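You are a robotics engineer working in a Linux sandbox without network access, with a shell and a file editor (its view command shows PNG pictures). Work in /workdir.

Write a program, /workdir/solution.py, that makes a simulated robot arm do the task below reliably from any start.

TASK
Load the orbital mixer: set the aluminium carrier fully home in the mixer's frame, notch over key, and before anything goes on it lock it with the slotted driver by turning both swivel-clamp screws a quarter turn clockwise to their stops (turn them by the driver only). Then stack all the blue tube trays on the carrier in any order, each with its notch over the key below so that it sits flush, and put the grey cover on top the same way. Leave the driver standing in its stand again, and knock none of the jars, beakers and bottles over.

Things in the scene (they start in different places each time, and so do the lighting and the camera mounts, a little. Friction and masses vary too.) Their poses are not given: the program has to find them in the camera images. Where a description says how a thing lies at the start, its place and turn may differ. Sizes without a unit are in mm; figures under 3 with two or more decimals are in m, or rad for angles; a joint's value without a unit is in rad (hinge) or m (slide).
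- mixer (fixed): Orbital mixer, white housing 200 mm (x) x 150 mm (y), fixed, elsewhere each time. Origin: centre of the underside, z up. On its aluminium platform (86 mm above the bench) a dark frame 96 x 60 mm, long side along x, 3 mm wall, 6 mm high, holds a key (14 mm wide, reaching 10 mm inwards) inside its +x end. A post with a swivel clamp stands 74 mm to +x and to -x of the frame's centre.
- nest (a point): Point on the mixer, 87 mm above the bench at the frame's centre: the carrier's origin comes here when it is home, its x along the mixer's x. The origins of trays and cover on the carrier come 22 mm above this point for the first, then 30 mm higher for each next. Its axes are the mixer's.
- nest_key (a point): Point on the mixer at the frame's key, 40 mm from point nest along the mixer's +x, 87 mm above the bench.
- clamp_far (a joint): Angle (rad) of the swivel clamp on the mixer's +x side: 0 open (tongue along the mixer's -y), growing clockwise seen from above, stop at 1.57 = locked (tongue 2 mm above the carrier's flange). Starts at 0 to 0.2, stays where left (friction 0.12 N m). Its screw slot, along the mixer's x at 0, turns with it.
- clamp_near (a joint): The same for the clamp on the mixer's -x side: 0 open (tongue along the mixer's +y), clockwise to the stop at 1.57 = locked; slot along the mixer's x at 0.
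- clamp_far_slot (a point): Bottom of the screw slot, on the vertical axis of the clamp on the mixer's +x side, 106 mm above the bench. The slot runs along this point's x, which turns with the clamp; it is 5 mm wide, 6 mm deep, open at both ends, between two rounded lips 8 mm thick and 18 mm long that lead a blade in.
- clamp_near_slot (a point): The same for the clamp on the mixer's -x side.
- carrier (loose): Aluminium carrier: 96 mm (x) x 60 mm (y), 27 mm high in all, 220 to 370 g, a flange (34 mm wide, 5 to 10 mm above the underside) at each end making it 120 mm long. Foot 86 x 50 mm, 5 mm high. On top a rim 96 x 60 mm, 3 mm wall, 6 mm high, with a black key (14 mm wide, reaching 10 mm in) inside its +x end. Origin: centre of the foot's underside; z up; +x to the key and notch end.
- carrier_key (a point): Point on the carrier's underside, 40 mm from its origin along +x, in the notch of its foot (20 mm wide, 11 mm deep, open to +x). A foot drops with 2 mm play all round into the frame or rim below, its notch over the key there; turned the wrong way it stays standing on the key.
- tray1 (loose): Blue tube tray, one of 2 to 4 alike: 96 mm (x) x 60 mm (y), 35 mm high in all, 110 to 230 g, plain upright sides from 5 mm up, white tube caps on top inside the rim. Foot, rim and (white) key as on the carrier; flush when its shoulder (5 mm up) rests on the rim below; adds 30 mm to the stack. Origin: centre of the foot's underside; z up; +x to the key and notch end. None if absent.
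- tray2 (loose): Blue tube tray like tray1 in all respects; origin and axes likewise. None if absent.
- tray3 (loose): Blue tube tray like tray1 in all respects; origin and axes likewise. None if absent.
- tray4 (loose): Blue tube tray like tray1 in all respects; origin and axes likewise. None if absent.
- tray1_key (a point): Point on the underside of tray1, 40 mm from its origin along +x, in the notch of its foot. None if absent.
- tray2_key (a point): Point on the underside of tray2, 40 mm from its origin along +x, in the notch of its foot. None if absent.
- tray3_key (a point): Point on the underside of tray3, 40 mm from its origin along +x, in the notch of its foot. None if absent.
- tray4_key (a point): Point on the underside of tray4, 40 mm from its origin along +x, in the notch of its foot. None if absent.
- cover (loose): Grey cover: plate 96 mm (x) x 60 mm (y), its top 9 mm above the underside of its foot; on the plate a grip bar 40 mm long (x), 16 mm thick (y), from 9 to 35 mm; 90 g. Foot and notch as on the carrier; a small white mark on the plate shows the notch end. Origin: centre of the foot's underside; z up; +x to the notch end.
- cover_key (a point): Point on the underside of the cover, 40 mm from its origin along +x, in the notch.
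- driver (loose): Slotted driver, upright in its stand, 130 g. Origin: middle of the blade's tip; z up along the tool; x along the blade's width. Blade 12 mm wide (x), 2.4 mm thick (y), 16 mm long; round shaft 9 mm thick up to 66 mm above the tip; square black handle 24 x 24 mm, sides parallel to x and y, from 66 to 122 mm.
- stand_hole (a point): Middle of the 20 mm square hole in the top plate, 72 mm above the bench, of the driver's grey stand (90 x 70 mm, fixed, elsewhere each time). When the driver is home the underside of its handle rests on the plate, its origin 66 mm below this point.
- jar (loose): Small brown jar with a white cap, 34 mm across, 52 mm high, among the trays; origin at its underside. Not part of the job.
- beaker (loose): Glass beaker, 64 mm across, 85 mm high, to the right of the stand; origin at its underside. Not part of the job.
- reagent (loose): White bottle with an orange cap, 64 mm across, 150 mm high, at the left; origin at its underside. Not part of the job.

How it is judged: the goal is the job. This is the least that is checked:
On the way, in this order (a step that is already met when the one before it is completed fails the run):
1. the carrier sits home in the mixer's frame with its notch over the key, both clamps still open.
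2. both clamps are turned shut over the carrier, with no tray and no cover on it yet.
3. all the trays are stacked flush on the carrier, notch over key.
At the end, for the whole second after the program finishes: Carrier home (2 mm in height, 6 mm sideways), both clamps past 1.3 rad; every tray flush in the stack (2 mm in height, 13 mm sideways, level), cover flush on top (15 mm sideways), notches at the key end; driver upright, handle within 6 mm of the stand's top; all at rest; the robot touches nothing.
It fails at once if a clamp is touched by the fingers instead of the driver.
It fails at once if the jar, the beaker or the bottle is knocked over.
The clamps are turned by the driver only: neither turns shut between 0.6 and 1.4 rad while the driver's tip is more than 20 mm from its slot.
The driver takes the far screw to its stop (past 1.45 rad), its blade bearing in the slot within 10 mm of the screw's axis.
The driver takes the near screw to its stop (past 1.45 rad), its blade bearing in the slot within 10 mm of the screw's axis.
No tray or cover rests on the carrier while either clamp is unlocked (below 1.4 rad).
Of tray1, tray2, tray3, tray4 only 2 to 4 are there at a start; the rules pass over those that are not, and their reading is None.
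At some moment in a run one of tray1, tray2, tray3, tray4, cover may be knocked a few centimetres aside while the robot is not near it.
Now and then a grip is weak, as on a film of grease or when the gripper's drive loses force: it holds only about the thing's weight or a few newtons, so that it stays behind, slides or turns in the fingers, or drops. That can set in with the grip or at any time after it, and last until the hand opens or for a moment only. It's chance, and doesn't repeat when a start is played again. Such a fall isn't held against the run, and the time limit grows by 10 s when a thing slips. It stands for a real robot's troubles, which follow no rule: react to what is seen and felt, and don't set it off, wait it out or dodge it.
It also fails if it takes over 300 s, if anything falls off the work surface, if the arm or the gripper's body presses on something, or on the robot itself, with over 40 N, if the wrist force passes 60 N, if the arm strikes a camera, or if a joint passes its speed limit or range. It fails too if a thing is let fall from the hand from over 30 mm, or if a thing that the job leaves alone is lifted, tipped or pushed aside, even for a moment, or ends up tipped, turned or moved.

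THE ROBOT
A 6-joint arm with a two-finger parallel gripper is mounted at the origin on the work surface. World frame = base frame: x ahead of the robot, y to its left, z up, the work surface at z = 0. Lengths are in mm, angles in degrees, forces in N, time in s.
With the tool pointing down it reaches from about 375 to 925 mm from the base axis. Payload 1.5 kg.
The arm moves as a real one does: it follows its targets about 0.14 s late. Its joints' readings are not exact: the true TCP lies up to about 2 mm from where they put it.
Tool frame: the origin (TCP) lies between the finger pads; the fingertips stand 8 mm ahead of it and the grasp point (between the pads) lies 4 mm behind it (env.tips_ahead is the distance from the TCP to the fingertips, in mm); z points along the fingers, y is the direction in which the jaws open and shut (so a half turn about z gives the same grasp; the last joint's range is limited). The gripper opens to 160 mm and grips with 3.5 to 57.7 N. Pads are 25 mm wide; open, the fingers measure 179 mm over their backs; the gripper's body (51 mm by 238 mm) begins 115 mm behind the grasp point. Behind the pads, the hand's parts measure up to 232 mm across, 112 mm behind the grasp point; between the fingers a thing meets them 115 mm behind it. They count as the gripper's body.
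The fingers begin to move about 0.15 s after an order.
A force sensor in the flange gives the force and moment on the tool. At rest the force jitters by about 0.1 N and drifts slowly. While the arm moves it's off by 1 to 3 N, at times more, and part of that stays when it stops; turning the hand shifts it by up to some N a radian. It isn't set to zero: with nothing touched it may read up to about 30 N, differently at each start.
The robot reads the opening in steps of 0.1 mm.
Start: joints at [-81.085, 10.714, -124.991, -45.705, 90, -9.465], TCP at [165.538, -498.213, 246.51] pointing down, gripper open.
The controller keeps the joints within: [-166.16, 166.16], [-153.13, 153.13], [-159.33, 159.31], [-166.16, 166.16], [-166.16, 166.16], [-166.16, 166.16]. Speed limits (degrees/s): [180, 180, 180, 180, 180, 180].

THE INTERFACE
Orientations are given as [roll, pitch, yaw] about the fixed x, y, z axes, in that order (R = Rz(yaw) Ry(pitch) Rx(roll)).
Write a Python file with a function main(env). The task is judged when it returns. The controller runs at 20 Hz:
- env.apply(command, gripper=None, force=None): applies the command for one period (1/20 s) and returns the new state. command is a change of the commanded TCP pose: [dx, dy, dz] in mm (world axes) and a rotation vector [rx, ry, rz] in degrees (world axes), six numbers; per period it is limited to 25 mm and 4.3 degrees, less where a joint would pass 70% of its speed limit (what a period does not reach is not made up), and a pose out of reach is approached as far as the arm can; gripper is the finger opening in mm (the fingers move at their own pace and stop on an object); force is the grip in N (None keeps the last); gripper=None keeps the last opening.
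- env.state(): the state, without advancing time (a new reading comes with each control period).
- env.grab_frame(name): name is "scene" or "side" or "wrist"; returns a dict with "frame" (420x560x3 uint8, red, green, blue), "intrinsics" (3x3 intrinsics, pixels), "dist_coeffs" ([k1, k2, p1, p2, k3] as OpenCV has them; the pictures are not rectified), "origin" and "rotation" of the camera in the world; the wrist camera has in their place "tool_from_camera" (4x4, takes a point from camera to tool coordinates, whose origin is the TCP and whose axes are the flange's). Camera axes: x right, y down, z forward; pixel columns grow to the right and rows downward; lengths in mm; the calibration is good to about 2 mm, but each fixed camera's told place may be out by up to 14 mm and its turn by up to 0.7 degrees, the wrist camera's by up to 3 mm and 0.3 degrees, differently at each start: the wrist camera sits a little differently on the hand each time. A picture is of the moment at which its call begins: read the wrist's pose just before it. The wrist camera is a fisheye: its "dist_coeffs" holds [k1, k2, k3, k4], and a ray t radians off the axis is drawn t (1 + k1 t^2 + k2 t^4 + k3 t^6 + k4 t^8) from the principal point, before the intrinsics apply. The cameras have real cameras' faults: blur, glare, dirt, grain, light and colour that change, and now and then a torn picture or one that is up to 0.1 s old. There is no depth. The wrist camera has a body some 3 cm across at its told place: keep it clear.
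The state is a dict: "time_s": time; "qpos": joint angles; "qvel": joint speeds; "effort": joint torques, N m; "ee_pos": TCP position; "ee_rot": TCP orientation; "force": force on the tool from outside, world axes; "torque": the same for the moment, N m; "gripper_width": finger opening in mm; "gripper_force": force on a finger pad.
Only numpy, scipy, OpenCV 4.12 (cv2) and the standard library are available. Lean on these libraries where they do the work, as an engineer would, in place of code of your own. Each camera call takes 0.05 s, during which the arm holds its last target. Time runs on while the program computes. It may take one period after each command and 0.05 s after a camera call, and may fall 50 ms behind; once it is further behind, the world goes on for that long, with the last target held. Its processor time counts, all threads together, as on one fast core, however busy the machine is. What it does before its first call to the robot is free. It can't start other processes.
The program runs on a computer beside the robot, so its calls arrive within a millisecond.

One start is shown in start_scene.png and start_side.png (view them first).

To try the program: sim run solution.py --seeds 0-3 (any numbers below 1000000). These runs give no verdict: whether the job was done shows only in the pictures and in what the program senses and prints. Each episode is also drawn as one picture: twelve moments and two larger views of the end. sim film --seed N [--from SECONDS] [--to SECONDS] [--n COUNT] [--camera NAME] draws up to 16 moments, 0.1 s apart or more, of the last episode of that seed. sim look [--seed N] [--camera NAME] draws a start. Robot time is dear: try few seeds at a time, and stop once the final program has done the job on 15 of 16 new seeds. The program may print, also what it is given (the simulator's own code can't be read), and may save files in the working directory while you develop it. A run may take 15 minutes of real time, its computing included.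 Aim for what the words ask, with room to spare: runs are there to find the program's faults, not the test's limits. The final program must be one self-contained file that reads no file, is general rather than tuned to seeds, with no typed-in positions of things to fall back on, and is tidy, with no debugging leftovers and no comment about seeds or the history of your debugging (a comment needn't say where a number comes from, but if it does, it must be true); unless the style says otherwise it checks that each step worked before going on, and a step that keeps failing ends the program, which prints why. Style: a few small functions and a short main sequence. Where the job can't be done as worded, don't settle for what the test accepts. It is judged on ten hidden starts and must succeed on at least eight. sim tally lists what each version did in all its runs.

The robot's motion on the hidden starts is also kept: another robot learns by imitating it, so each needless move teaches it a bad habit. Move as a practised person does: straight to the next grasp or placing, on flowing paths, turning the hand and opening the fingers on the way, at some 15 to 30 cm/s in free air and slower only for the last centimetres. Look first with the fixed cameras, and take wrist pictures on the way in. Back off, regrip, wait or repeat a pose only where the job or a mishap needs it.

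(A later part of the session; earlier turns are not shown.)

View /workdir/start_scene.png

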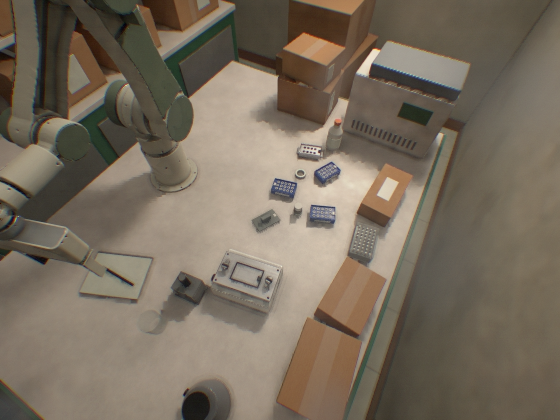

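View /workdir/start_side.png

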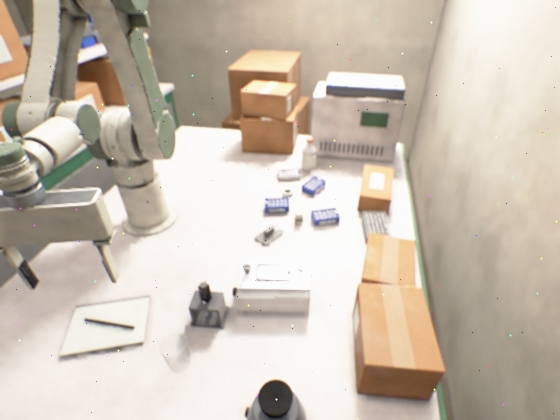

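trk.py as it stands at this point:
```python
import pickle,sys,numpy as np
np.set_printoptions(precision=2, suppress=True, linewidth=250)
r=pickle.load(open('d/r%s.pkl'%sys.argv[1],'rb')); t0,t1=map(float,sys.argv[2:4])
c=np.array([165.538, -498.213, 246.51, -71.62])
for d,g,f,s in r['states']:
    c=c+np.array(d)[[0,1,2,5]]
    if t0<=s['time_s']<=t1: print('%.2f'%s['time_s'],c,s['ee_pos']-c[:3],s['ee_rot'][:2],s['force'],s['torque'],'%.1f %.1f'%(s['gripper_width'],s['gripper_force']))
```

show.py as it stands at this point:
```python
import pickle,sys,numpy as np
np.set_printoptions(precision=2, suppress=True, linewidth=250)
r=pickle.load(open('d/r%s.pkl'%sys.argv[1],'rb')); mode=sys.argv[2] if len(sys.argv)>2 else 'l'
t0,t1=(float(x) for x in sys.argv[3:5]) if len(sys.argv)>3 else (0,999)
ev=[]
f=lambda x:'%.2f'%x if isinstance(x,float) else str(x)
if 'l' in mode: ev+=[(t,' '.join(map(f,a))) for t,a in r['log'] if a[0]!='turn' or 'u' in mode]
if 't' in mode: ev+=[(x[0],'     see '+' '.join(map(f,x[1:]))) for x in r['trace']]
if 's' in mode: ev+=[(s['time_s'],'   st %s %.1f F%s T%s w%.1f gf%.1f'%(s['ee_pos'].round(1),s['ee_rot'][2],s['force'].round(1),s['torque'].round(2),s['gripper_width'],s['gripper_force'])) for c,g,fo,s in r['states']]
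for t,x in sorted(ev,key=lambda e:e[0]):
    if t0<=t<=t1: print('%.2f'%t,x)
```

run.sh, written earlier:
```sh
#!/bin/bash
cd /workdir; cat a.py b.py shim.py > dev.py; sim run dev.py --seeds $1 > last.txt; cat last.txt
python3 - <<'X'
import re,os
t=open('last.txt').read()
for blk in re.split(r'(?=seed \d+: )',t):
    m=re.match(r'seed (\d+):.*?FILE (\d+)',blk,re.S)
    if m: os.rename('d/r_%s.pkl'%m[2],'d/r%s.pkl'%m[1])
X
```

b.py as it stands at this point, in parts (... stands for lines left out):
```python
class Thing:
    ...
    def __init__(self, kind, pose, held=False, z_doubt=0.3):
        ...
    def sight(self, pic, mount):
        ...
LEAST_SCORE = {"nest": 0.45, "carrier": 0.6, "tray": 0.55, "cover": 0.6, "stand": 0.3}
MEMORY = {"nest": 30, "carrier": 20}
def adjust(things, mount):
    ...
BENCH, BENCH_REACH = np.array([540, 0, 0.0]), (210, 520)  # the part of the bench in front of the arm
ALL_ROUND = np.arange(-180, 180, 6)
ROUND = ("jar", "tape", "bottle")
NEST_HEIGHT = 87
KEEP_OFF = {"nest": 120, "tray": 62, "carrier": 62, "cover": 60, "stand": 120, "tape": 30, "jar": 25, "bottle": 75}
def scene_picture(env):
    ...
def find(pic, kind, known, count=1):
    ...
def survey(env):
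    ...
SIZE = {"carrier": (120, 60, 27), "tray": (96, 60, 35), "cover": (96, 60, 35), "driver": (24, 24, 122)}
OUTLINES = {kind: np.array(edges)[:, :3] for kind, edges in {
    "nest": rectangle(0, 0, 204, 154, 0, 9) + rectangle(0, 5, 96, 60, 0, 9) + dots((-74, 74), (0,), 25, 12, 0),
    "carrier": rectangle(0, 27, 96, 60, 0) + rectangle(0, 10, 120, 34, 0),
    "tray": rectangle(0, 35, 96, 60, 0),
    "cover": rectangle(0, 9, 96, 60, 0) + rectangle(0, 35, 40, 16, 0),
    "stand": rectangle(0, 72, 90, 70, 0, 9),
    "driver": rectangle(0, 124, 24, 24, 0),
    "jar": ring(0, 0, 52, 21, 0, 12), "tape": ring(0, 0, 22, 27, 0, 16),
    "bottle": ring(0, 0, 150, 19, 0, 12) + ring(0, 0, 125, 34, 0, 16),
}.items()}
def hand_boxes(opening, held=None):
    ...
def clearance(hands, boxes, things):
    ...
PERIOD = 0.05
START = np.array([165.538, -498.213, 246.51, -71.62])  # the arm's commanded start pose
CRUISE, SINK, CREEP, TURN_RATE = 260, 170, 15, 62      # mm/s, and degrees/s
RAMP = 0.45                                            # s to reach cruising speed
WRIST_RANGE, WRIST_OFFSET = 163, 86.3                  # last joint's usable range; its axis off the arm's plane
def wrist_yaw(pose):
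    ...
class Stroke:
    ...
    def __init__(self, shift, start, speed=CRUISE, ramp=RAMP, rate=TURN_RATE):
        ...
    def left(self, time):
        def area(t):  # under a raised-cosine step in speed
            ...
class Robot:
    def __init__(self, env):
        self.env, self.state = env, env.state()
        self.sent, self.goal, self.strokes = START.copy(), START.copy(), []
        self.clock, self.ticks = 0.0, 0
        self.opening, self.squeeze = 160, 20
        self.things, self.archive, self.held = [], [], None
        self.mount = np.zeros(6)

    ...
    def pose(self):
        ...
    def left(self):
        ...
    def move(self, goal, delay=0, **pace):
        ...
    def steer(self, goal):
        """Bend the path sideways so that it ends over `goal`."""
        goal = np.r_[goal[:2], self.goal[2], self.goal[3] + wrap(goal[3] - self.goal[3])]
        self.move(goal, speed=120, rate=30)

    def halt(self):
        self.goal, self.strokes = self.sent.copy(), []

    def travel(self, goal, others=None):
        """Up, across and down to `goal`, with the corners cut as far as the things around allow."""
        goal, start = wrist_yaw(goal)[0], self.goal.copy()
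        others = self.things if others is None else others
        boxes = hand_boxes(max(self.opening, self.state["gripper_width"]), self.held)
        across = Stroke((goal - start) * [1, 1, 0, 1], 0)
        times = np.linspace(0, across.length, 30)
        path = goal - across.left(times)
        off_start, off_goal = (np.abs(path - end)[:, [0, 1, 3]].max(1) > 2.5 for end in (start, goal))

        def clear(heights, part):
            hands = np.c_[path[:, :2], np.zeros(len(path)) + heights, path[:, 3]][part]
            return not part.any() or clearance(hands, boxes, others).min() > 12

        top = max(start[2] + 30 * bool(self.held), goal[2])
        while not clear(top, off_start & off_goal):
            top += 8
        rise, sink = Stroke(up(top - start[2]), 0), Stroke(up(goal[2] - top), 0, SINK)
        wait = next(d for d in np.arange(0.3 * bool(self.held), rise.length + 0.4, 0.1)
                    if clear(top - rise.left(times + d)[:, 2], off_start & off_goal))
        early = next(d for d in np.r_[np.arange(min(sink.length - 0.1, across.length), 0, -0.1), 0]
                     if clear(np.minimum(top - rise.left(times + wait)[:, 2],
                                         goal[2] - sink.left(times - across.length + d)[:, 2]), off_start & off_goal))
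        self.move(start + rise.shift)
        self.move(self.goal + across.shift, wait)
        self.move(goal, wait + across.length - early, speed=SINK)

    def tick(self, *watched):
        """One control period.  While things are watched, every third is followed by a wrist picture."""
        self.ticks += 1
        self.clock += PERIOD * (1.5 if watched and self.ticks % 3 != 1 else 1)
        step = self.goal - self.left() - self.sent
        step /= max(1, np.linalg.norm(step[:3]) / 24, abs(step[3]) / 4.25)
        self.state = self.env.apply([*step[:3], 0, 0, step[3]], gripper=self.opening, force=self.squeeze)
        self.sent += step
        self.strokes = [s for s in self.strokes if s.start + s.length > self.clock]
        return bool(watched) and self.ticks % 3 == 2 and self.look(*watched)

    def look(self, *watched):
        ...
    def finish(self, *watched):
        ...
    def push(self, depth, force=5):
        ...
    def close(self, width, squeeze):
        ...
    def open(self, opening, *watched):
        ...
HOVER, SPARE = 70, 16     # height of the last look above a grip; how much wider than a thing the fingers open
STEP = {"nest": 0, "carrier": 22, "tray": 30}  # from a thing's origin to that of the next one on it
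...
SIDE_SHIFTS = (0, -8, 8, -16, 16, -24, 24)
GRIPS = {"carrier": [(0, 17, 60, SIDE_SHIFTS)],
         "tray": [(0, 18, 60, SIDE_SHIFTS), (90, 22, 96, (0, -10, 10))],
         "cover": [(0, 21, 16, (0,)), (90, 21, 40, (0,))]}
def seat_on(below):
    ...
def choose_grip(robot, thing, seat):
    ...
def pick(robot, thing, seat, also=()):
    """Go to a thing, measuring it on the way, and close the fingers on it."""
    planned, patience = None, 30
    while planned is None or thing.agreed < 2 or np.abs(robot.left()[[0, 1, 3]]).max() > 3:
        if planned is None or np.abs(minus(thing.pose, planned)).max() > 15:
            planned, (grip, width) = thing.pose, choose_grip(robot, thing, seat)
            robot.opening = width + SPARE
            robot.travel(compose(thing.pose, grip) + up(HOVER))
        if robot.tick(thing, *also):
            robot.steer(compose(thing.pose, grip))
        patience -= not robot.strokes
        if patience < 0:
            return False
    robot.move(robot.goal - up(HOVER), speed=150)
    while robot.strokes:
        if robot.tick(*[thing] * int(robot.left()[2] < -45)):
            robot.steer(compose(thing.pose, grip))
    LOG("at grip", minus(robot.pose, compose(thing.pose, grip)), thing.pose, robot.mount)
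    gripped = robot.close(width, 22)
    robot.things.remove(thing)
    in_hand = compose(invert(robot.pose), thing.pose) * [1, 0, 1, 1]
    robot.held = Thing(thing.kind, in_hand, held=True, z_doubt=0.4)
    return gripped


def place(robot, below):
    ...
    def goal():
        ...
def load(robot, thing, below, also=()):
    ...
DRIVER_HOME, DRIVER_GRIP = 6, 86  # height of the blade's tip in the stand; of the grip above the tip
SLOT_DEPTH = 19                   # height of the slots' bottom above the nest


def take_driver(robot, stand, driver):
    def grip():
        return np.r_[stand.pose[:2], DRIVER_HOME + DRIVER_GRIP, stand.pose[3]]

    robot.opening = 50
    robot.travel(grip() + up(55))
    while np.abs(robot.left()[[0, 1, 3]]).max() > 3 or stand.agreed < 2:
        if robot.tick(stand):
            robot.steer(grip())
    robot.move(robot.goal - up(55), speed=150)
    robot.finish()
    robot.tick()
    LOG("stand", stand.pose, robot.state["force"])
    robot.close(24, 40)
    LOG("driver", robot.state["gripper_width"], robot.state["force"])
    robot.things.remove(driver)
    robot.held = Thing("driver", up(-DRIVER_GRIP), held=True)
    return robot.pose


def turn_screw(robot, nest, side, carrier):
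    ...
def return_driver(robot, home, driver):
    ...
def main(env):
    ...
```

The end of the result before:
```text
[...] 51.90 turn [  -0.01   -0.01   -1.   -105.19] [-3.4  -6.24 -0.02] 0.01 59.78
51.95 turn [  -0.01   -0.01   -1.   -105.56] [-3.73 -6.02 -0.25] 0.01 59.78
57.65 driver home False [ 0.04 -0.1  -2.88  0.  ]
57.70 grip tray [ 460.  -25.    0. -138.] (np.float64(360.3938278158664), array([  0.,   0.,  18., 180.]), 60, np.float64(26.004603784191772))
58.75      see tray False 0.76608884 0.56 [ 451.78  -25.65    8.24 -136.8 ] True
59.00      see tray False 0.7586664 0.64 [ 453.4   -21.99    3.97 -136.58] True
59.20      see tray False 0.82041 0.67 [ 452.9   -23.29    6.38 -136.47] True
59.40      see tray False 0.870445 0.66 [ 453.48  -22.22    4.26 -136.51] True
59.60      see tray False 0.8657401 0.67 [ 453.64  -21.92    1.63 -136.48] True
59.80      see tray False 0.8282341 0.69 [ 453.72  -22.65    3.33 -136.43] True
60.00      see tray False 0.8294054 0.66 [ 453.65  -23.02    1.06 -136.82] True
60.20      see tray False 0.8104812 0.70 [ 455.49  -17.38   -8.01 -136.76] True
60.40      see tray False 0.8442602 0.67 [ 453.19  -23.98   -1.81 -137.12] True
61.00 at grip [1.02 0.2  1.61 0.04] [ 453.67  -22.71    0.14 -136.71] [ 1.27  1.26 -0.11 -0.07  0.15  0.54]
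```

```bash
cd /workdir; python3 - <<'E'
s=open('b.py').read()
s=s.replace("def travel(self, goal, others=None):","def travel(self, goal, opening=None):")
s=s.replace('''        others = self.things if others is None else others
        boxes = hand_boxes(max(self.opening, self.state["gripper_width"]), self.held)
''','''        boxes = hand_boxes(self.state["gripper_width"], self.held) + (hand_boxes(opening) if opening else [])
''').replace("clearance(hands, boxes, others).min() > 12","clearance(hands, boxes, self.things).min() > 12")
s=s.replace('''        self.move(start + rise.shift)
''','''        if opening:  # the fingers move once they have left what stood between them
            self.next_opening = self.clock + wait + 0.3, opening
        self.move(start + rise.shift)
''')
s=s.replace("        self.opening, self.squeeze = 160, 20\n","        self.opening, self.next_opening, self.squeeze = 160, None, 20\n")
s=s.replace('''        step = self.goal - self.left() - self.sent
''','''        if self.next_opening and self.clock >= self.next_opening[0]:
            self.opening, self.next_opening = self.next_opening[1], None
        step = self.goal - self.left() - self.sent
''')
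s=s.replace('''            robot.opening = width + SPARE
            robot.travel(compose(thing.pose, grip) + up(HOVER))''','''            robot.travel(compose(thing.pose, grip) + up(HOVER), width + SPARE)''')
s=s.replace('''    robot.opening = 50
    robot.travel(grip() + up(55))''','''    robot.travel(grip() + up(55), 50)''')
open('b.py','w').write(s)
E
python3 trk.py 1 60.8 62 | cut -c1-200 | awk '{print $1,$(NF-1),$NF}' | tr '\n' ';'; ./run.sh 1; python3 show.py 1 ltu 12 40| grep -v "see tray True"; python3 show.py 1 l 40 200
```

```text
60.80 76.0 0.0;60.85 76.0 0.0;60.90 76.0 0.0;60.95 76.0 0.0;61.00 76.0 0.0;61.05 76.0 0.0;61.10 76.0 0.0;61.15 76.0 0.0;61.20 71.6 0.0;61.25 63.4 0.0;61.30 59.9 22.0;61.35 59.9 22.0;61.40 59.9 22.0;61.45 59.9 18.7;61.50 59.9 16.4;61.60 59.9 16.1;61.65 59.9 16.1;61.70 59.9 16.1;61.80 45.4 0.0;seed 1: ran (64.79 s, 2.34 s of it while the program computed)
  peaks (forces smoothed over 0.04 s; joint_speed as a share of its limit): {'wrist_N': 29.84, 'joint_speed': 0.55}
  printed:
    END 63.4917 FILE 1799222246253017764
seed 1 drawn, picture: /workdir/pics/film_31_1.png
1 run
12.14 placed 2 [ 1.18 -1.06  1.84 -0.19]
12.14      see carrier False 0.93233514 0.92 [ 573.65 -180.63   88.72   12.81] True
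13.24      see stand False 0.8564109 0.82 [ 436.67 -362.81   -3.1    -1.06] True
13.44      see stand False 0.8240349 0.90 [ 434.73 -362.56   -8.89   -2.17] True
13.64      see stand False 0.71089983 0.82 [ 436.73 -362.12   -4.25   -1.24] True
14.59 stand [ 438.27 -361.7     0.     -1.72] [ 2.34  0.01 -2.49]
14.99 driver 23.79 [ 2.42 -0.1  -2.28]
15.04      see carrier False 0.7548346 0.81 [ 574.23 -178.09   85.24   11.86] True
15.24      see carrier False 0.79224694 0.82 [ 573.86 -179.31   86.64   11.89] True
15.44      see carrier False 0.82440495 0.79 [ 573.67 -180.08   87.81   13.22] True
15.64      see carrier False 0.8533751 0.81 [ 573.99 -177.84   85.09   12.17] True
15.84      see carrier False 0.832674 0.76 [ 573.9  -177.08   82.17   12.32] True
16.04      see carrier False 0.87372386 0.86 [ 573.37 -179.88   86.08   12.55] True
16.24      see carrier False 0.8777706 0.88 [ 573.67 -180.95   88.36   12.44] True
16.44      see carrier False 0.8872621 0.91 [ 572.97 -176.11   88.19  192.88] True
16.84 over slot [-3.75 -3.38 20.77 -0.14] [ 3.45  0.31 -2.88]
17.89 in slot True [ 1.21 -0.49 -0.14  0.  ] [1.09 1.08 3.3 ]
18.09 turn [ 0.2  -0.15 -0.09 -0.  ] [-0.07 -0.64 -0.52] -0.01 23.79
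18.19 turn [-0.35  0.14 -0.08 -0.15] [-0.11 -0.44 -0.73] -0.01 23.79
18.24 turn [-0.45  0.16 -0.08 -0.57] [-0.07 -0.27 -0.85] -0.01 23.79
18.29 turn [-0.52  0.08 -0.07 -1.57] [-0.06 -0.7  -2.12] 0.01 23.79
18.39 turn [-0.63 -0.3  -0.06 -5.36] [ 0.65 -1.85 -2.46] 0.01 23.79
18.44 turn [-0.69 -0.49 -0.05 -7.57] [ 0.04 -1.88 -2.01] 0.01 23.79
18.49 turn [ -0.77  -0.77  -0.05 -10.41] [-0.46 -2.5  -2.3 ] 0.02 23.79
18.59 turn [ -0.93  -1.33  -0.04 -16.42] [ 0.28 -3.65 -3.87] 0.02 23.79
18.64 turn [ -0.99  -1.47  -0.04 -19.07] [ 0.72 -4.97 -2.99] 0.07 23.79
18.69 turn [ -1.06  -1.61  -0.04 -22.21] [ 0.68 -5.58 -2.86] 0.13 23.79
18.79 turn [ -1.14  -1.79  -0.04 -28.6 ] [-0.61 -5.01 -2.52] 0.13 23.79
18.84 turn [ -1.18  -1.85  -0.04 -31.35] [-0.55 -5.23 -2.45] 0.13 23.79
18.89 turn [ -1.22  -1.92  -0.04 -34.56] [-1.17 -6.35 -1.56] 0.14 23.79
18.99 turn [ -1.31  -2.04  -0.05 -40.99] [-1.69 -6.06 -2.21] 0.13 23.79
19.04 turn [ -1.35  -2.09  -0.05 -43.75] [-2.28 -6.98 -1.67] 0.14 23.79
19.09 turn [ -1.41  -2.13  -0.06 -46.96] [-2.21 -7.08 -1.48] 0.14 23.79
19.09      see carrier False 0.8770847 0.86 [ 573.16 -183.93   88.39   12.91] True
19.19 turn [ -1.52  -2.23  -0.07 -53.39] [-3.42 -7.6  -0.52] 0.14 23.79
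19.24 turn [ -1.59  -2.25  -0.07 -56.15] [-2.5  -7.37 -0.2 ] 0.14 23.79
19.29 turn [ -1.65  -2.29  -0.07 -59.36] [-3.31 -7.46 -0.82] 0.14 23.79
19.29      see carrier False 0.89603055 0.86 [ 571.83 -183.06   89.36   12.52] True
19.39 turn [ -1.78  -2.34  -0.08 -65.79] [-4.42 -8.7   0.57] 0.13 23.79
19.44 turn [ -1.84  -2.35  -0.09 -68.55] [-5.14 -8.12  1.37] 0.14 23.79
19.49 turn [ -1.91  -2.37  -0.09 -71.76] [-6.29 -7.93  1.89] 0.13 23.79
19.49      see carrier False 0.90575665 0.87 [ 570.54 -181.74   88.75   12.71] True
19.59 turn [ -2.02  -2.42  -0.11 -78.18] [-7.2  -8.53  2.04] 0.13 23.79
19.64 turn [ -2.06  -2.44  -0.11 -80.7 ] [-8.44 -8.85  2.99] 0.13 23.79
19.69 turn [ -2.11  -2.44  -0.11 -83.26] [-8.68 -8.62  3.31] 0.13 23.79
19.74 turn [ -2.16  -2.44  -0.12 -85.6 ] [-8.7  -8.68  3.27] 0.13 23.79
19.79 turn [ -2.2   -2.43  -0.12 -87.53] [-8.14 -8.85  3.36] 0.12 23.79
19.84 turn [ -2.24  -2.42  -0.13 -89.02] [-8.93 -8.52  3.5 ] 0.12 23.79
19.89 turn [ -2.25  -2.42  -0.13 -90.17] [-9.34 -7.73  3.59] 0.12 23.79
19.94 turn [ -2.27  -2.41  -0.13 -91.11] [-9.62 -8.1   3.72] 0.13 23.79
19.99 turn [ -2.29  -2.41  -0.13 -91.93] [-9.95 -8.26  3.92] 0.13 23.79
20.04 turn [ -2.31  -2.4   -0.13 -92.69] [-10.44  -7.87   4.2 ] 0.13 23.79
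20.09 turn [ -2.32  -2.4   -0.13 -93.43] [-10.3   -7.83   3.82] 0.12 23.79
20.14 turn [ -2.33  -2.39  -0.14 -94.14] [-10.46  -7.85   4.49] 0.12 23.79
20.19 turn [ -2.35  -2.38  -0.14 -94.85] [-10.65  -7.64   4.64] 0.12 23.79
20.24 turn [ -2.36  -2.38  -0.13 -95.55] [-10.62  -7.75   4.47] 0.13 23.79
20.29 turn [ -2.38  -2.37  -0.14 -96.25] [-10.63  -7.71   4.31] 0.13 23.79
20.34 turn [ -2.38  -2.37  -0.14 -96.96] [-10.78  -7.82   4.56] 0.12 23.79
20.39 turn [ -2.4   -2.36  -0.14 -97.66] [-10.79  -8.02   4.99] 0.12 23.79
20.44 turn [ -2.41  -2.35  -0.14 -98.36] [-10.64  -7.38   4.41] 0.12 23.79
20.49 turn [ -2.43  -2.34  -0.14 -99.06] [-11.1   -7.83   4.8 ] 0.13 23.79
20.54 turn [ -2.44  -2.33  -0.15 -99.76] [-11.17  -7.63   5.63] 0.13 23.79
20.59 turn [  -2.45   -2.33   -0.15 -100.46] [-11.61  -8.4    5.45] 0.14 23.79
20.64 turn [  -2.46   -2.32   -0.15 -101.15] [-11.99  -7.79   5.48] 0.13 23.79
20.69 turn [  -2.48   -2.31   -0.15 -101.85] [-12.05  -8.14   5.9 ] 0.14 23.79
20.74 turn [  -2.49   -2.3    -0.15 -102.55] [-12.36  -7.95   5.85] 0.12 23.79
20.79 turn [  -2.5    -2.29   -0.15 -103.25] [-12.45  -7.58   6.31] 0.13 23.79
20.84 turn [  -2.51   -2.28   -0.15 -103.95] [-12.37  -7.94   6.07] 0.13 23.79
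20.89 turn [  -2.52   -2.28   -0.15 -104.6 ] [-12.85  -8.42   5.47] 0.13 23.79
20.94 turn [  -2.52   -2.29   -0.16 -105.13] [-12.46  -7.78   5.43] 0.12 23.79
20.99 turn [  -2.52   -2.29   -0.15 -105.5 ] [-12.3   -7.7    5.45] 0.13 23.79
21.64      see carrier False 0.901182 0.90 [ 570.41 -181.46   88.49   12.83] True
21.84      see carrier False 0.89802396 0.88 [ 570.27 -181.33   88.15   12.66] True
22.04      see carrier False 0.9018111 0.85 [ 570.43 -181.62   88.91   12.57] True
22.24      see carrier False 0.88678217 0.86 [ 569.97 -181.22   87.18   12.2 ] True
22.44      see carrier False 0.881376 0.80 [ 569.96 -181.27   87.21   13.01] True
22.64      see carrier False 0.89020157 0.89 [ 570.03 -181.28   87.46   12.72] True
22.84      see carrier False 0.86852825 0.78 [ 569.58 -180.75   84.61   11.22] True
23.04      see carrier False 0.88581634 0.89 [ 569.54 -181.07   86.69   12.78] True
23.24      see carrier False 0.9132068 0.89 [ 562.31 -183.07   88.41  192.67] True
23.44      see carrier False 0.911046 0.86 [ 569.73 -181.45   86.57   12.58] True
23.64      see carrier False 0.9191734 0.88 [ 569.81 -181.21   84.37   12.72] True
23.84 over slot [ 1.82  0.46 19.16 -0.54] [ 2.25 -0.04 -2.59]
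23.84      see carrier False 0.93258893 0.92 [ 570.01 -181.41   88.23   12.57] True
24.84 in slot True [ 1.06 -0.61 -0.22  0.  ] [0.99 0.95 3.2 ]
25.04 turn [ 0.01 -0.02 -0.14  0.  ] [-0.91  0.32 -0.28] -0.01 23.79
25.09 turn [-0.35  0.26 -0.14  0.  ] [-0.29  0.33 -0.8 ] -0.00 23.79
25.09      see carrier False 0.93858135 0.92 [ 570.08 -181.36   87.14   12.8 ] True
25.19 turn [-0.61  0.36 -0.12 -0.59] [-0.45  0.19 -1.63] -0.01 23.79
25.24 turn [-0.64  0.36 -0.12 -1.47] [-0.94  0.02 -1.67] 0.00 23.79
25.29 turn [-0.66  0.35 -0.11 -3.07] [-0.52  0.26 -1.74] 0.00 23.79
25.29      see carrier False 0.93357736 0.90 [ 570.04 -181.62   87.25   12.48] True
25.39 turn [-0.82 -0.01 -0.1  -7.71] [-1.44 -0.75 -2.69] -0.01 23.79
25.44 turn [ -0.9   -0.18  -0.09 -10.11] [-0.91 -1.78 -2.75] 0.01 23.79
25.49 turn [ -1.    -0.43  -0.06 -13.13] [-0.46 -2.29 -3.72] 0.01 23.79
25.49      see carrier False 0.9112657 0.82 [ 570.18 -181.95   84.86   14.14] True
25.59 turn [ -1.19  -0.82  -0.06 -19.38] [-1.06 -2.51 -2.99] 0.04 23.79
25.64 turn [ -1.33  -0.94  -0.09 -22.1 ] [-1.38 -3.17 -2.23] 0.07 23.79
25.69 turn [ -1.55  -1.07  -0.15 -25.29] [-2.12 -2.56 -1.22] 0.07 23.79
25.69      see carrier False 0.91938305 0.88 [ 570.03 -181.28   86.48   12.26] True
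25.79 turn [ -1.98  -1.32  -0.21 -31.71] [-5.51 -2.37  1.04] 0.06 23.79
25.84 turn [ -2.13  -1.4   -0.22 -34.45] [-4.99 -2.14  2.88] 0.09 23.79
25.89 turn [ -2.34  -1.51  -0.25 -37.68] [-6.43 -1.57  3.44] 0.07 23.79
25.89      see carrier False 0.932286 0.90 [ 570.04 -181.21   86.83   12.32] True
25.99 turn [ -2.77  -1.73  -0.3  -44.09] [-9.62 -2.74  6.19] 0.09 23.79
26.04 turn [ -2.87  -1.85  -0.31 -46.86] [-8.89 -2.65  6.55] 0.08 23.79
26.09 turn [ -3.02  -2.01  -0.33 -50.08] [-8.31 -3.18  5.87] 0.07 23.79
26.09      see carrier False 0.92162687 0.92 [ 570.27 -180.55   84.07   11.85] True
26.19 turn [ -3.33  -2.4   -0.38 -56.53] [-10.53  -3.51   6.6 ] 0.05 23.79
26.24 turn [ -3.45  -2.56  -0.39 -59.29] [-9.87 -4.22  6.35] 0.06 23.79
26.29 turn [ -3.65  -2.72  -0.42 -62.51] [-11.48  -4.37   6.51] 0.04 23.79
26.29      see carrier False 0.92057 0.89 [ 570.24 -180.67   84.83   11.63] True
26.39 turn [ -4.07  -3.03  -0.48 -68.93] [-14.71  -4.15   9.26] 0.05 23.91
26.44 turn [ -4.28  -3.16  -0.51 -71.7 ] [-15.73  -3.56  11.04] 0.04 23.91
26.49 turn [ -4.53  -3.29  -0.53 -74.91] [-17.15  -3.16  11.77] 0.05 23.91
26.49      see carrier False 0.92222464 0.86 [ 570.4  -180.44   85.24   11.85] True
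26.59 turn [ -5.02  -3.6   -0.59 -81.32] [-20.04  -2.34  14.18] 0.06 23.91
26.64 turn [ -5.17  -3.71  -0.61 -83.67] [-18.44  -3.87  13.23] 0.05 23.91
26.69 turn [ -5.33  -4.02  -0.63 -85.84] [-20.52  -4.77  14.13] 0.06 24.03
26.74 turn [ -5.5   -4.33  -0.62 -87.67] [-20.44  -5.14  14.2 ] 0.08 24.03
26.79 turn [ -5.63  -4.42  -0.64 -89.1 ] [-21.37  -4.48  15.2 ] 0.10 24.03
26.84 turn [ -5.72  -4.45  -0.66 -90.21] [-22.21  -4.32  16.23] 0.11 24.03
26.89 turn [ -5.81  -4.5   -0.68 -91.13] [-22.67  -3.86  16.85] 0.12 24.03
26.94 turn [ -5.9   -4.55  -0.71 -91.94] [-22.75  -3.81  16.76] 0.12 24.03
26.99 turn [ -6.    -4.68  -0.72 -92.7 ] [-22.1   -4.22  16.1 ] 0.11 24.03
27.04 turn [ -6.1   -4.96  -0.7  -93.44] [-21.9   -5.16  15.37] 0.11 24.03
27.09 turn [ -6.16  -5.08  -0.7  -94.16] [-22.21  -5.32  15.3 ] 0.12 24.03
27.14 turn [ -6.23  -5.1   -0.71 -94.86] [-22.42  -5.47  15.66] 0.13 24.03
27.19 turn [ -6.29  -5.14  -0.72 -95.56] [-23.06  -5.    16.31] 0.13 24.03
27.24 turn [ -6.34  -5.14  -0.73 -96.26] [-23.56  -4.6   17.18] 0.12 24.03
27.29 turn [ -6.42  -5.27  -0.75 -96.96] [-23.47  -5.17  16.13] 0.11 24.03
27.34 turn [ -6.51  -5.49  -0.75 -97.67] [-22.96  -5.86  15.51] 0.12 24.03
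27.39 turn [ -6.57  -5.54  -0.76 -98.37] [-23.62  -5.4   15.92] 0.11 24.03
27.44 turn [ -6.63  -5.55  -0.77 -99.07] [-24.27  -5.29  16.4 ] 0.13 24.03
27.49 turn [ -6.68  -5.57  -0.79 -99.76] [-24.75  -5.63  17.05] 0.11 24.03
27.54 turn [  -6.75   -5.57   -0.81 -100.46] [-24.26  -5.47  17.57] 0.12 24.03
27.59 turn [  -6.84   -5.74   -0.83 -101.17] [-24.44  -5.84  17.07] 0.11 24.03
27.64 turn [  -6.91   -5.78   -0.84 -101.87] [-24.59  -5.82  16.95] 0.12 24.03
27.69 turn [  -6.96   -5.8    -0.85 -102.57] [-25.35  -5.68  18.29] 0.13 24.16
27.74 turn [  -7.01   -5.8    -0.87 -103.27] [-26.16  -5.43  18.92] 0.11 24.16
27.79 turn [  -7.09   -5.8    -0.88 -103.96] [-26.39  -5.43  18.92] 0.11 24.16
27.84 turn [  -7.19   -5.95   -0.89 -104.62] [-25.78  -5.57  18.09] 0.12 24.16
27.89 turn [  -7.24   -6.11   -0.88 -105.16] [-25.6   -5.99  17.43] 0.11 24.16
27.94 turn [  -7.27   -6.15   -0.88 -105.53] [-25.63  -5.98  17.64] 0.12 24.16
32.09 driver home True [ 1.17 -1.25  0.16  0.01]
32.39 grip tray [ 460.  -25.    0. -138.] (np.float64(295.4882314954005), array([ 0.,  0., 18.,  0.]), 60, np.float64(23.86581656684723))
34.54      see tray False 0.7040618 0.55 [ 448.52  -25.15    5.6  -132.41] True
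34.74      see tray False 0.677145 0.49 [ 451.28  -24.35    3.08 -136.18] True
34.94      see tray False 0.78750587 0.55 [ 451.05  -25.45    5.   -136.8 ] True
35.14      see tray False 0.84572846 0.63 [ 451.68  -25.07    3.35 -136.46] True
35.34      see tray False 0.8756064 0.69 [ 451.86  -25.2     3.44 -136.93] True
35.54      see tray False 0.87630546 0.79 [ 452.17  -24.63    1.26 -136.59] True
36.19 at grip [ 1.16 -0.43  1.21 -0.01] [ 452.19  -24.41    0.18 -136.64] [ 0.49  1.62 -0.62 -0.07 -0.07  0.64]
36.64      see carrier False 0.8711643 0.72 [ 572.54 -183.14   85.36   13.4 ] True
36.84      see carrier False 0.8814516 0.78 [ 571.99 -182.53   85.79   12.73] True
37.04      see carrier False 0.8794068 0.81 [ 572.   -182.98   85.2    12.81] True
37.24      see carrier False 0.9022816 0.85 [ 574.04 -184.06   82.21   13.15] True
37.44      see carrier False 0.9236562 0.88 [ 571.98 -182.64   84.15   13.49] True
37.64      see carrier False 0.93162847 0.91 [ 571.88 -182.32   83.74   13.26] True
37.84      see carrier False 0.9399946 0.91 [ 572.02 -182.01   83.96   13.24] True
38.04      see carrier False 0.9422953 0.91 [ 571.16 -181.79   85.4    13.01] True
38.24      see carrier False 0.9384553 0.92 [ 570.93 -181.77   85.5    13.09] True
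38.44      see carrier False 0.9337181 0.92 [ 570.83 -181.67   85.66   12.81] True
38.64      see carrier False 0.9269191 0.92 [ 570.57 -181.71   86.75   12.97] True
38.84      see carrier False 0.9286875 0.93 [ 570.56 -181.71   86.03   12.55] True
39.04      see carrier False 0.91611105 0.92 [ 570.52 -181.8    85.83   12.82] True
39.74 above [-4.94  3.34 13.44 -0.68] held [  1.    -0.01 -18.63  -0.17] below [ 570.66 -181.81   86.2    12.85] [ 0.13  1.97 -0.29  0.01  0.12  0.6 ]
40.59 landed True [ 1.45 -0.68  1.12  0.01] [0.43 1.1  3.99]
40.84 placed 2 [ 1.81 -1.44  1.3  -0.27]
40.84 grip tray [420. 200.   0. -72.] (np.float64(178.4079004517265), array([ 0.,  0., 18.,  0.]), 60, np.float64(63.639738476827546))
44.39 at grip [-0.5  -0.77  0.35  0.06] [414.11 200.38  -0.06 -70.91] [ 0.19  2.02 -0.36  0.02  0.1   0.61]
47.09 above [-3.58  4.94 13.98 -0.71] held [ -0.08   0.03 -18.33  -0.05] below [ 573.29 -182.45  110.92   12.71] [0.19 2.05 0.06 0.   0.1  0.63]
47.94 landed True [ 1.01 -0.17 -1.9  -0.02] [-0.38  1.38  6.1 ]
48.19 placed 2 [ 1.42 -0.96 -1.73 -0.27]
48.19 grip tray [587.5 337.5   0.    6. ] (np.float64(21.92164879012996), array([ 0.,  0., 18.,  0.]), 60, np.float64(26.284983817615114))
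51.84 at grip [-0.33 -0.32  0.29 -0.1 ] [583.96 334.71   0.04   7.96] [ 0.16  2.03  0.11 -0.    0.11  0.64]
54.99 above [ 0.15  2.44 14.5  -0.04] held [ -0.26  -0.01 -18.42  -0.02] below [ 569.44 -173.97  139.58   13.17] [ 0.13  2.    0.24 -0.01  0.12  0.63]
55.79 landed True [ 0.94 -0.02 -0.56 -0.03] [0.14 0.91 3.5 ]
56.04 placed 2 [ 1.35 -0.86 -0.6  -0.06]
56.04 grip cover [580. 210.   0.  90.] (np.float64(162.8720783922325), array([ 0.,  0., 21.,  0.]), 16, np.float64(37.5))
59.04 at grip [-0.3  -0.28  0.5  -0.09] [573.51 210.94  -0.01  92.64] [ 0.09  2.    0.22 -0.01  0.13  0.64]
61.69 above [-1.06  2.92 14.64  0.44] held [ -0.39   0.01 -21.51  -0.42] below [ 570.87 -174.48  168.65   13.09] [ 0.14  1.94  0.33 -0.03  0.11  0.65]
62.49 landed True [ 0.68 -0.13  0.09 -0.05] [-0.15  1.46  3.92]
62.74 placed 2 [ 2.23 -0.6   2.53 -0.35]
```

View /workdir/pics/film_31_1.png

```bash
cd /workdir; cat > wr.py <<'E'
import pickle,sys,numpy as np,cv2
r=pickle.load(open('d/r%s.pkl'%sys.argv[1],'rb')); t0,t1=map(float,sys.argv[2:4]); n=int(sys.argv[4]) if len(sys.argv)>4 else 16
z=float(sys.argv[5]) if len(sys.argv)>5 else 3
sh=[(s,f) for nm,s,f in r['shots'] if nm=='wrist' and t0<=s['time_s']<=t1]
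sh=[sh[int(i)] for i in np.linspace(0,len(sh)-1,min(n,len(sh)))]; ims=[]; w,h=int(240/z),int(190/z)
for s,f in sh:
    c=f['crop'][max(0,128-h):max(0,128-h)+2*h,150-w:150+w,::-1]
    im=cv2.resize(c,(480,380),interpolation=cv2.INTER_CUBIC); im=np.clip(im*(235/np.percentile(im,98)),0,255).astype(np.uint8); cv2.putText(im,'%.2f z%.0f w%.0f'%(s['time_s'],s['ee_pos'][2],s['gripper_width']),(5,20),0,.6,(0,0,255),2); ims.append(im)
while len(ims)%4: ims.append(0*ims[0])
cv2.imwrite('v.png',np.vstack([np.hstack(ims[i:i+4]) for i in range(0,len(ims),4)]))
E
python3 wr.py 1 13 28 20 4; python3 show.py 1 t 40.5 48.3
```

View /workdir/v.png

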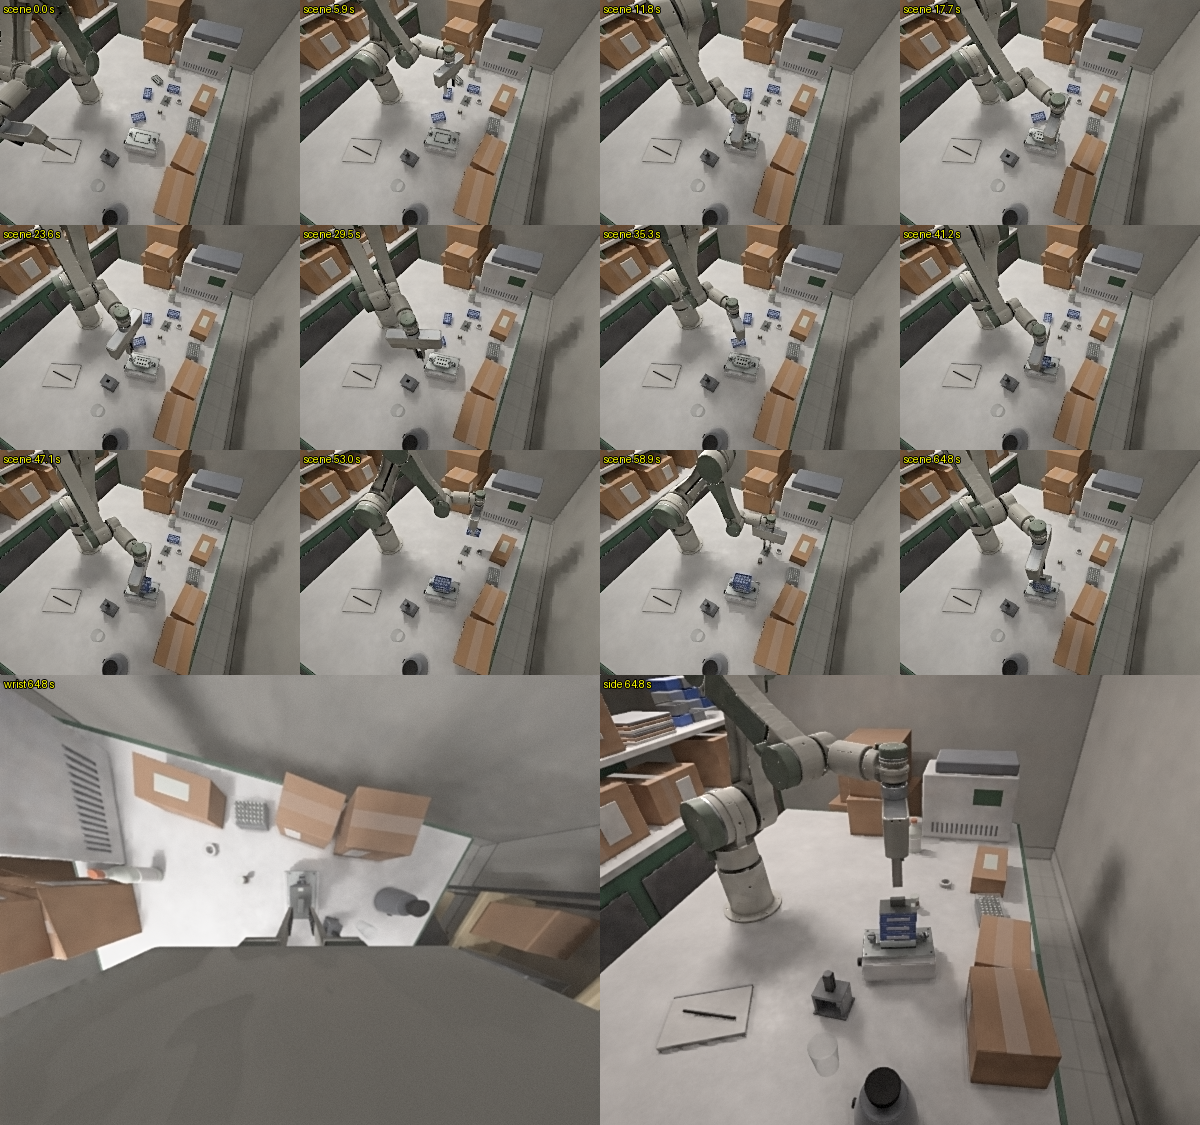

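```text
40.69      see tray False 0.73704505 0.67 [ 572.97 -182.78  109.48   12.67] True
40.84      see tray False 0.75957143 0.72 [ 572.54 -182.85  109.49   12.51] True
42.74      see tray False 0.6548288 0.57 [415.86 196.11   8.28 -70.43] True
42.99      see tray False 0.78685164 0.58 [415.01 198.19   3.88 -70.81] True
43.19      see tray False 0.7929585 0.59 [414.02 200.19  -0.6  -71.11] True
43.39      see tray False 0.8874036 0.69 [413.91 200.79  -1.06 -70.74] True
43.59      see tray False 0.89277196 0.71 [413.98 200.94  -1.53 -70.98] True
43.79      see tray False 0.86700034 0.74 [414.74 201.01  -3.1  -70.8 ] True
44.89      see tray True 0.8076705 0.65 [ -0.55  -0.3  -18.39  -0.25] True
44.89      see tray False 0.13427402 0.00 [ 547.76 -217.83  109.58   12.58] False
45.09      see tray True 0.7879385 0.68 [ -0.6   -0.24 -18.52  -0.27] True
45.09      see tray False 0.16768515 0.00 [ 547.71 -152.75  109.52   17.58] False
45.29      see tray True 0.8064507 0.72 [ -0.54  -0.13 -18.4   -0.16] True
45.29      see tray False 0.20567971 0.09 [ 573.04 -183.94  110.72   15.17] False
45.49      see tray True 0.8151978 0.79 [ -0.21  -0.05 -17.68  -0.09] True
45.49      see tray False 0.62675315 0.49 [ 574.14 -181.95  112.34   12.94] True
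45.69      see tray True 0.8116117 0.77 [  0.01  -0.07 -17.26  -0.19] True
45.69      see tray False 0.73969805 0.57 [ 574.49 -183.01  111.07   13.31] True
45.89      see tray True 0.77967954 0.76 [  0.45  -0.12 -16.24  -0.16] True
45.89      see tray False 0.8214897 0.60 [ 573.89 -183.36  109.62   12.76] True
46.09      see tray True 0.7722359 0.76 [  0.26  -0.05 -16.8   -0.23] True
46.09      see tray False 0.74206215 0.63 [ 573.36 -182.27  110.9    12.74] True
46.29      see tray True 0.7870878 0.79 [  0.28   0.01 -17.02  -0.15] True
46.29      see tray False 0.7111209 0.61 [ 573.08 -182.48  110.86   12.58] True
46.49      see tray True 0.8504602 0.80 [  0.39   0.02 -16.91  -0.09] True
46.49      see tray False 0.678823 0.63 [ 572.96 -182.52  110.99   12.77] True
46.69      see tray True 0.85030794 0.73 [  0.12   0.09 -17.84  -0.05] True
46.69      see tray False 0.7401769 0.65 [ 580.   -189.43  111.4    14.89] True
46.89      see tray True 0.7833279 0.66 [  0.14   0.09 -17.82  -0.02] True
47.99      see tray False 0.7489217 0.70 [ 575.04 -182.9   139.62   12.56] True
48.19      see tray False 0.7955785 0.68 [ 574.76 -183.23  138.84   12.34] True
```

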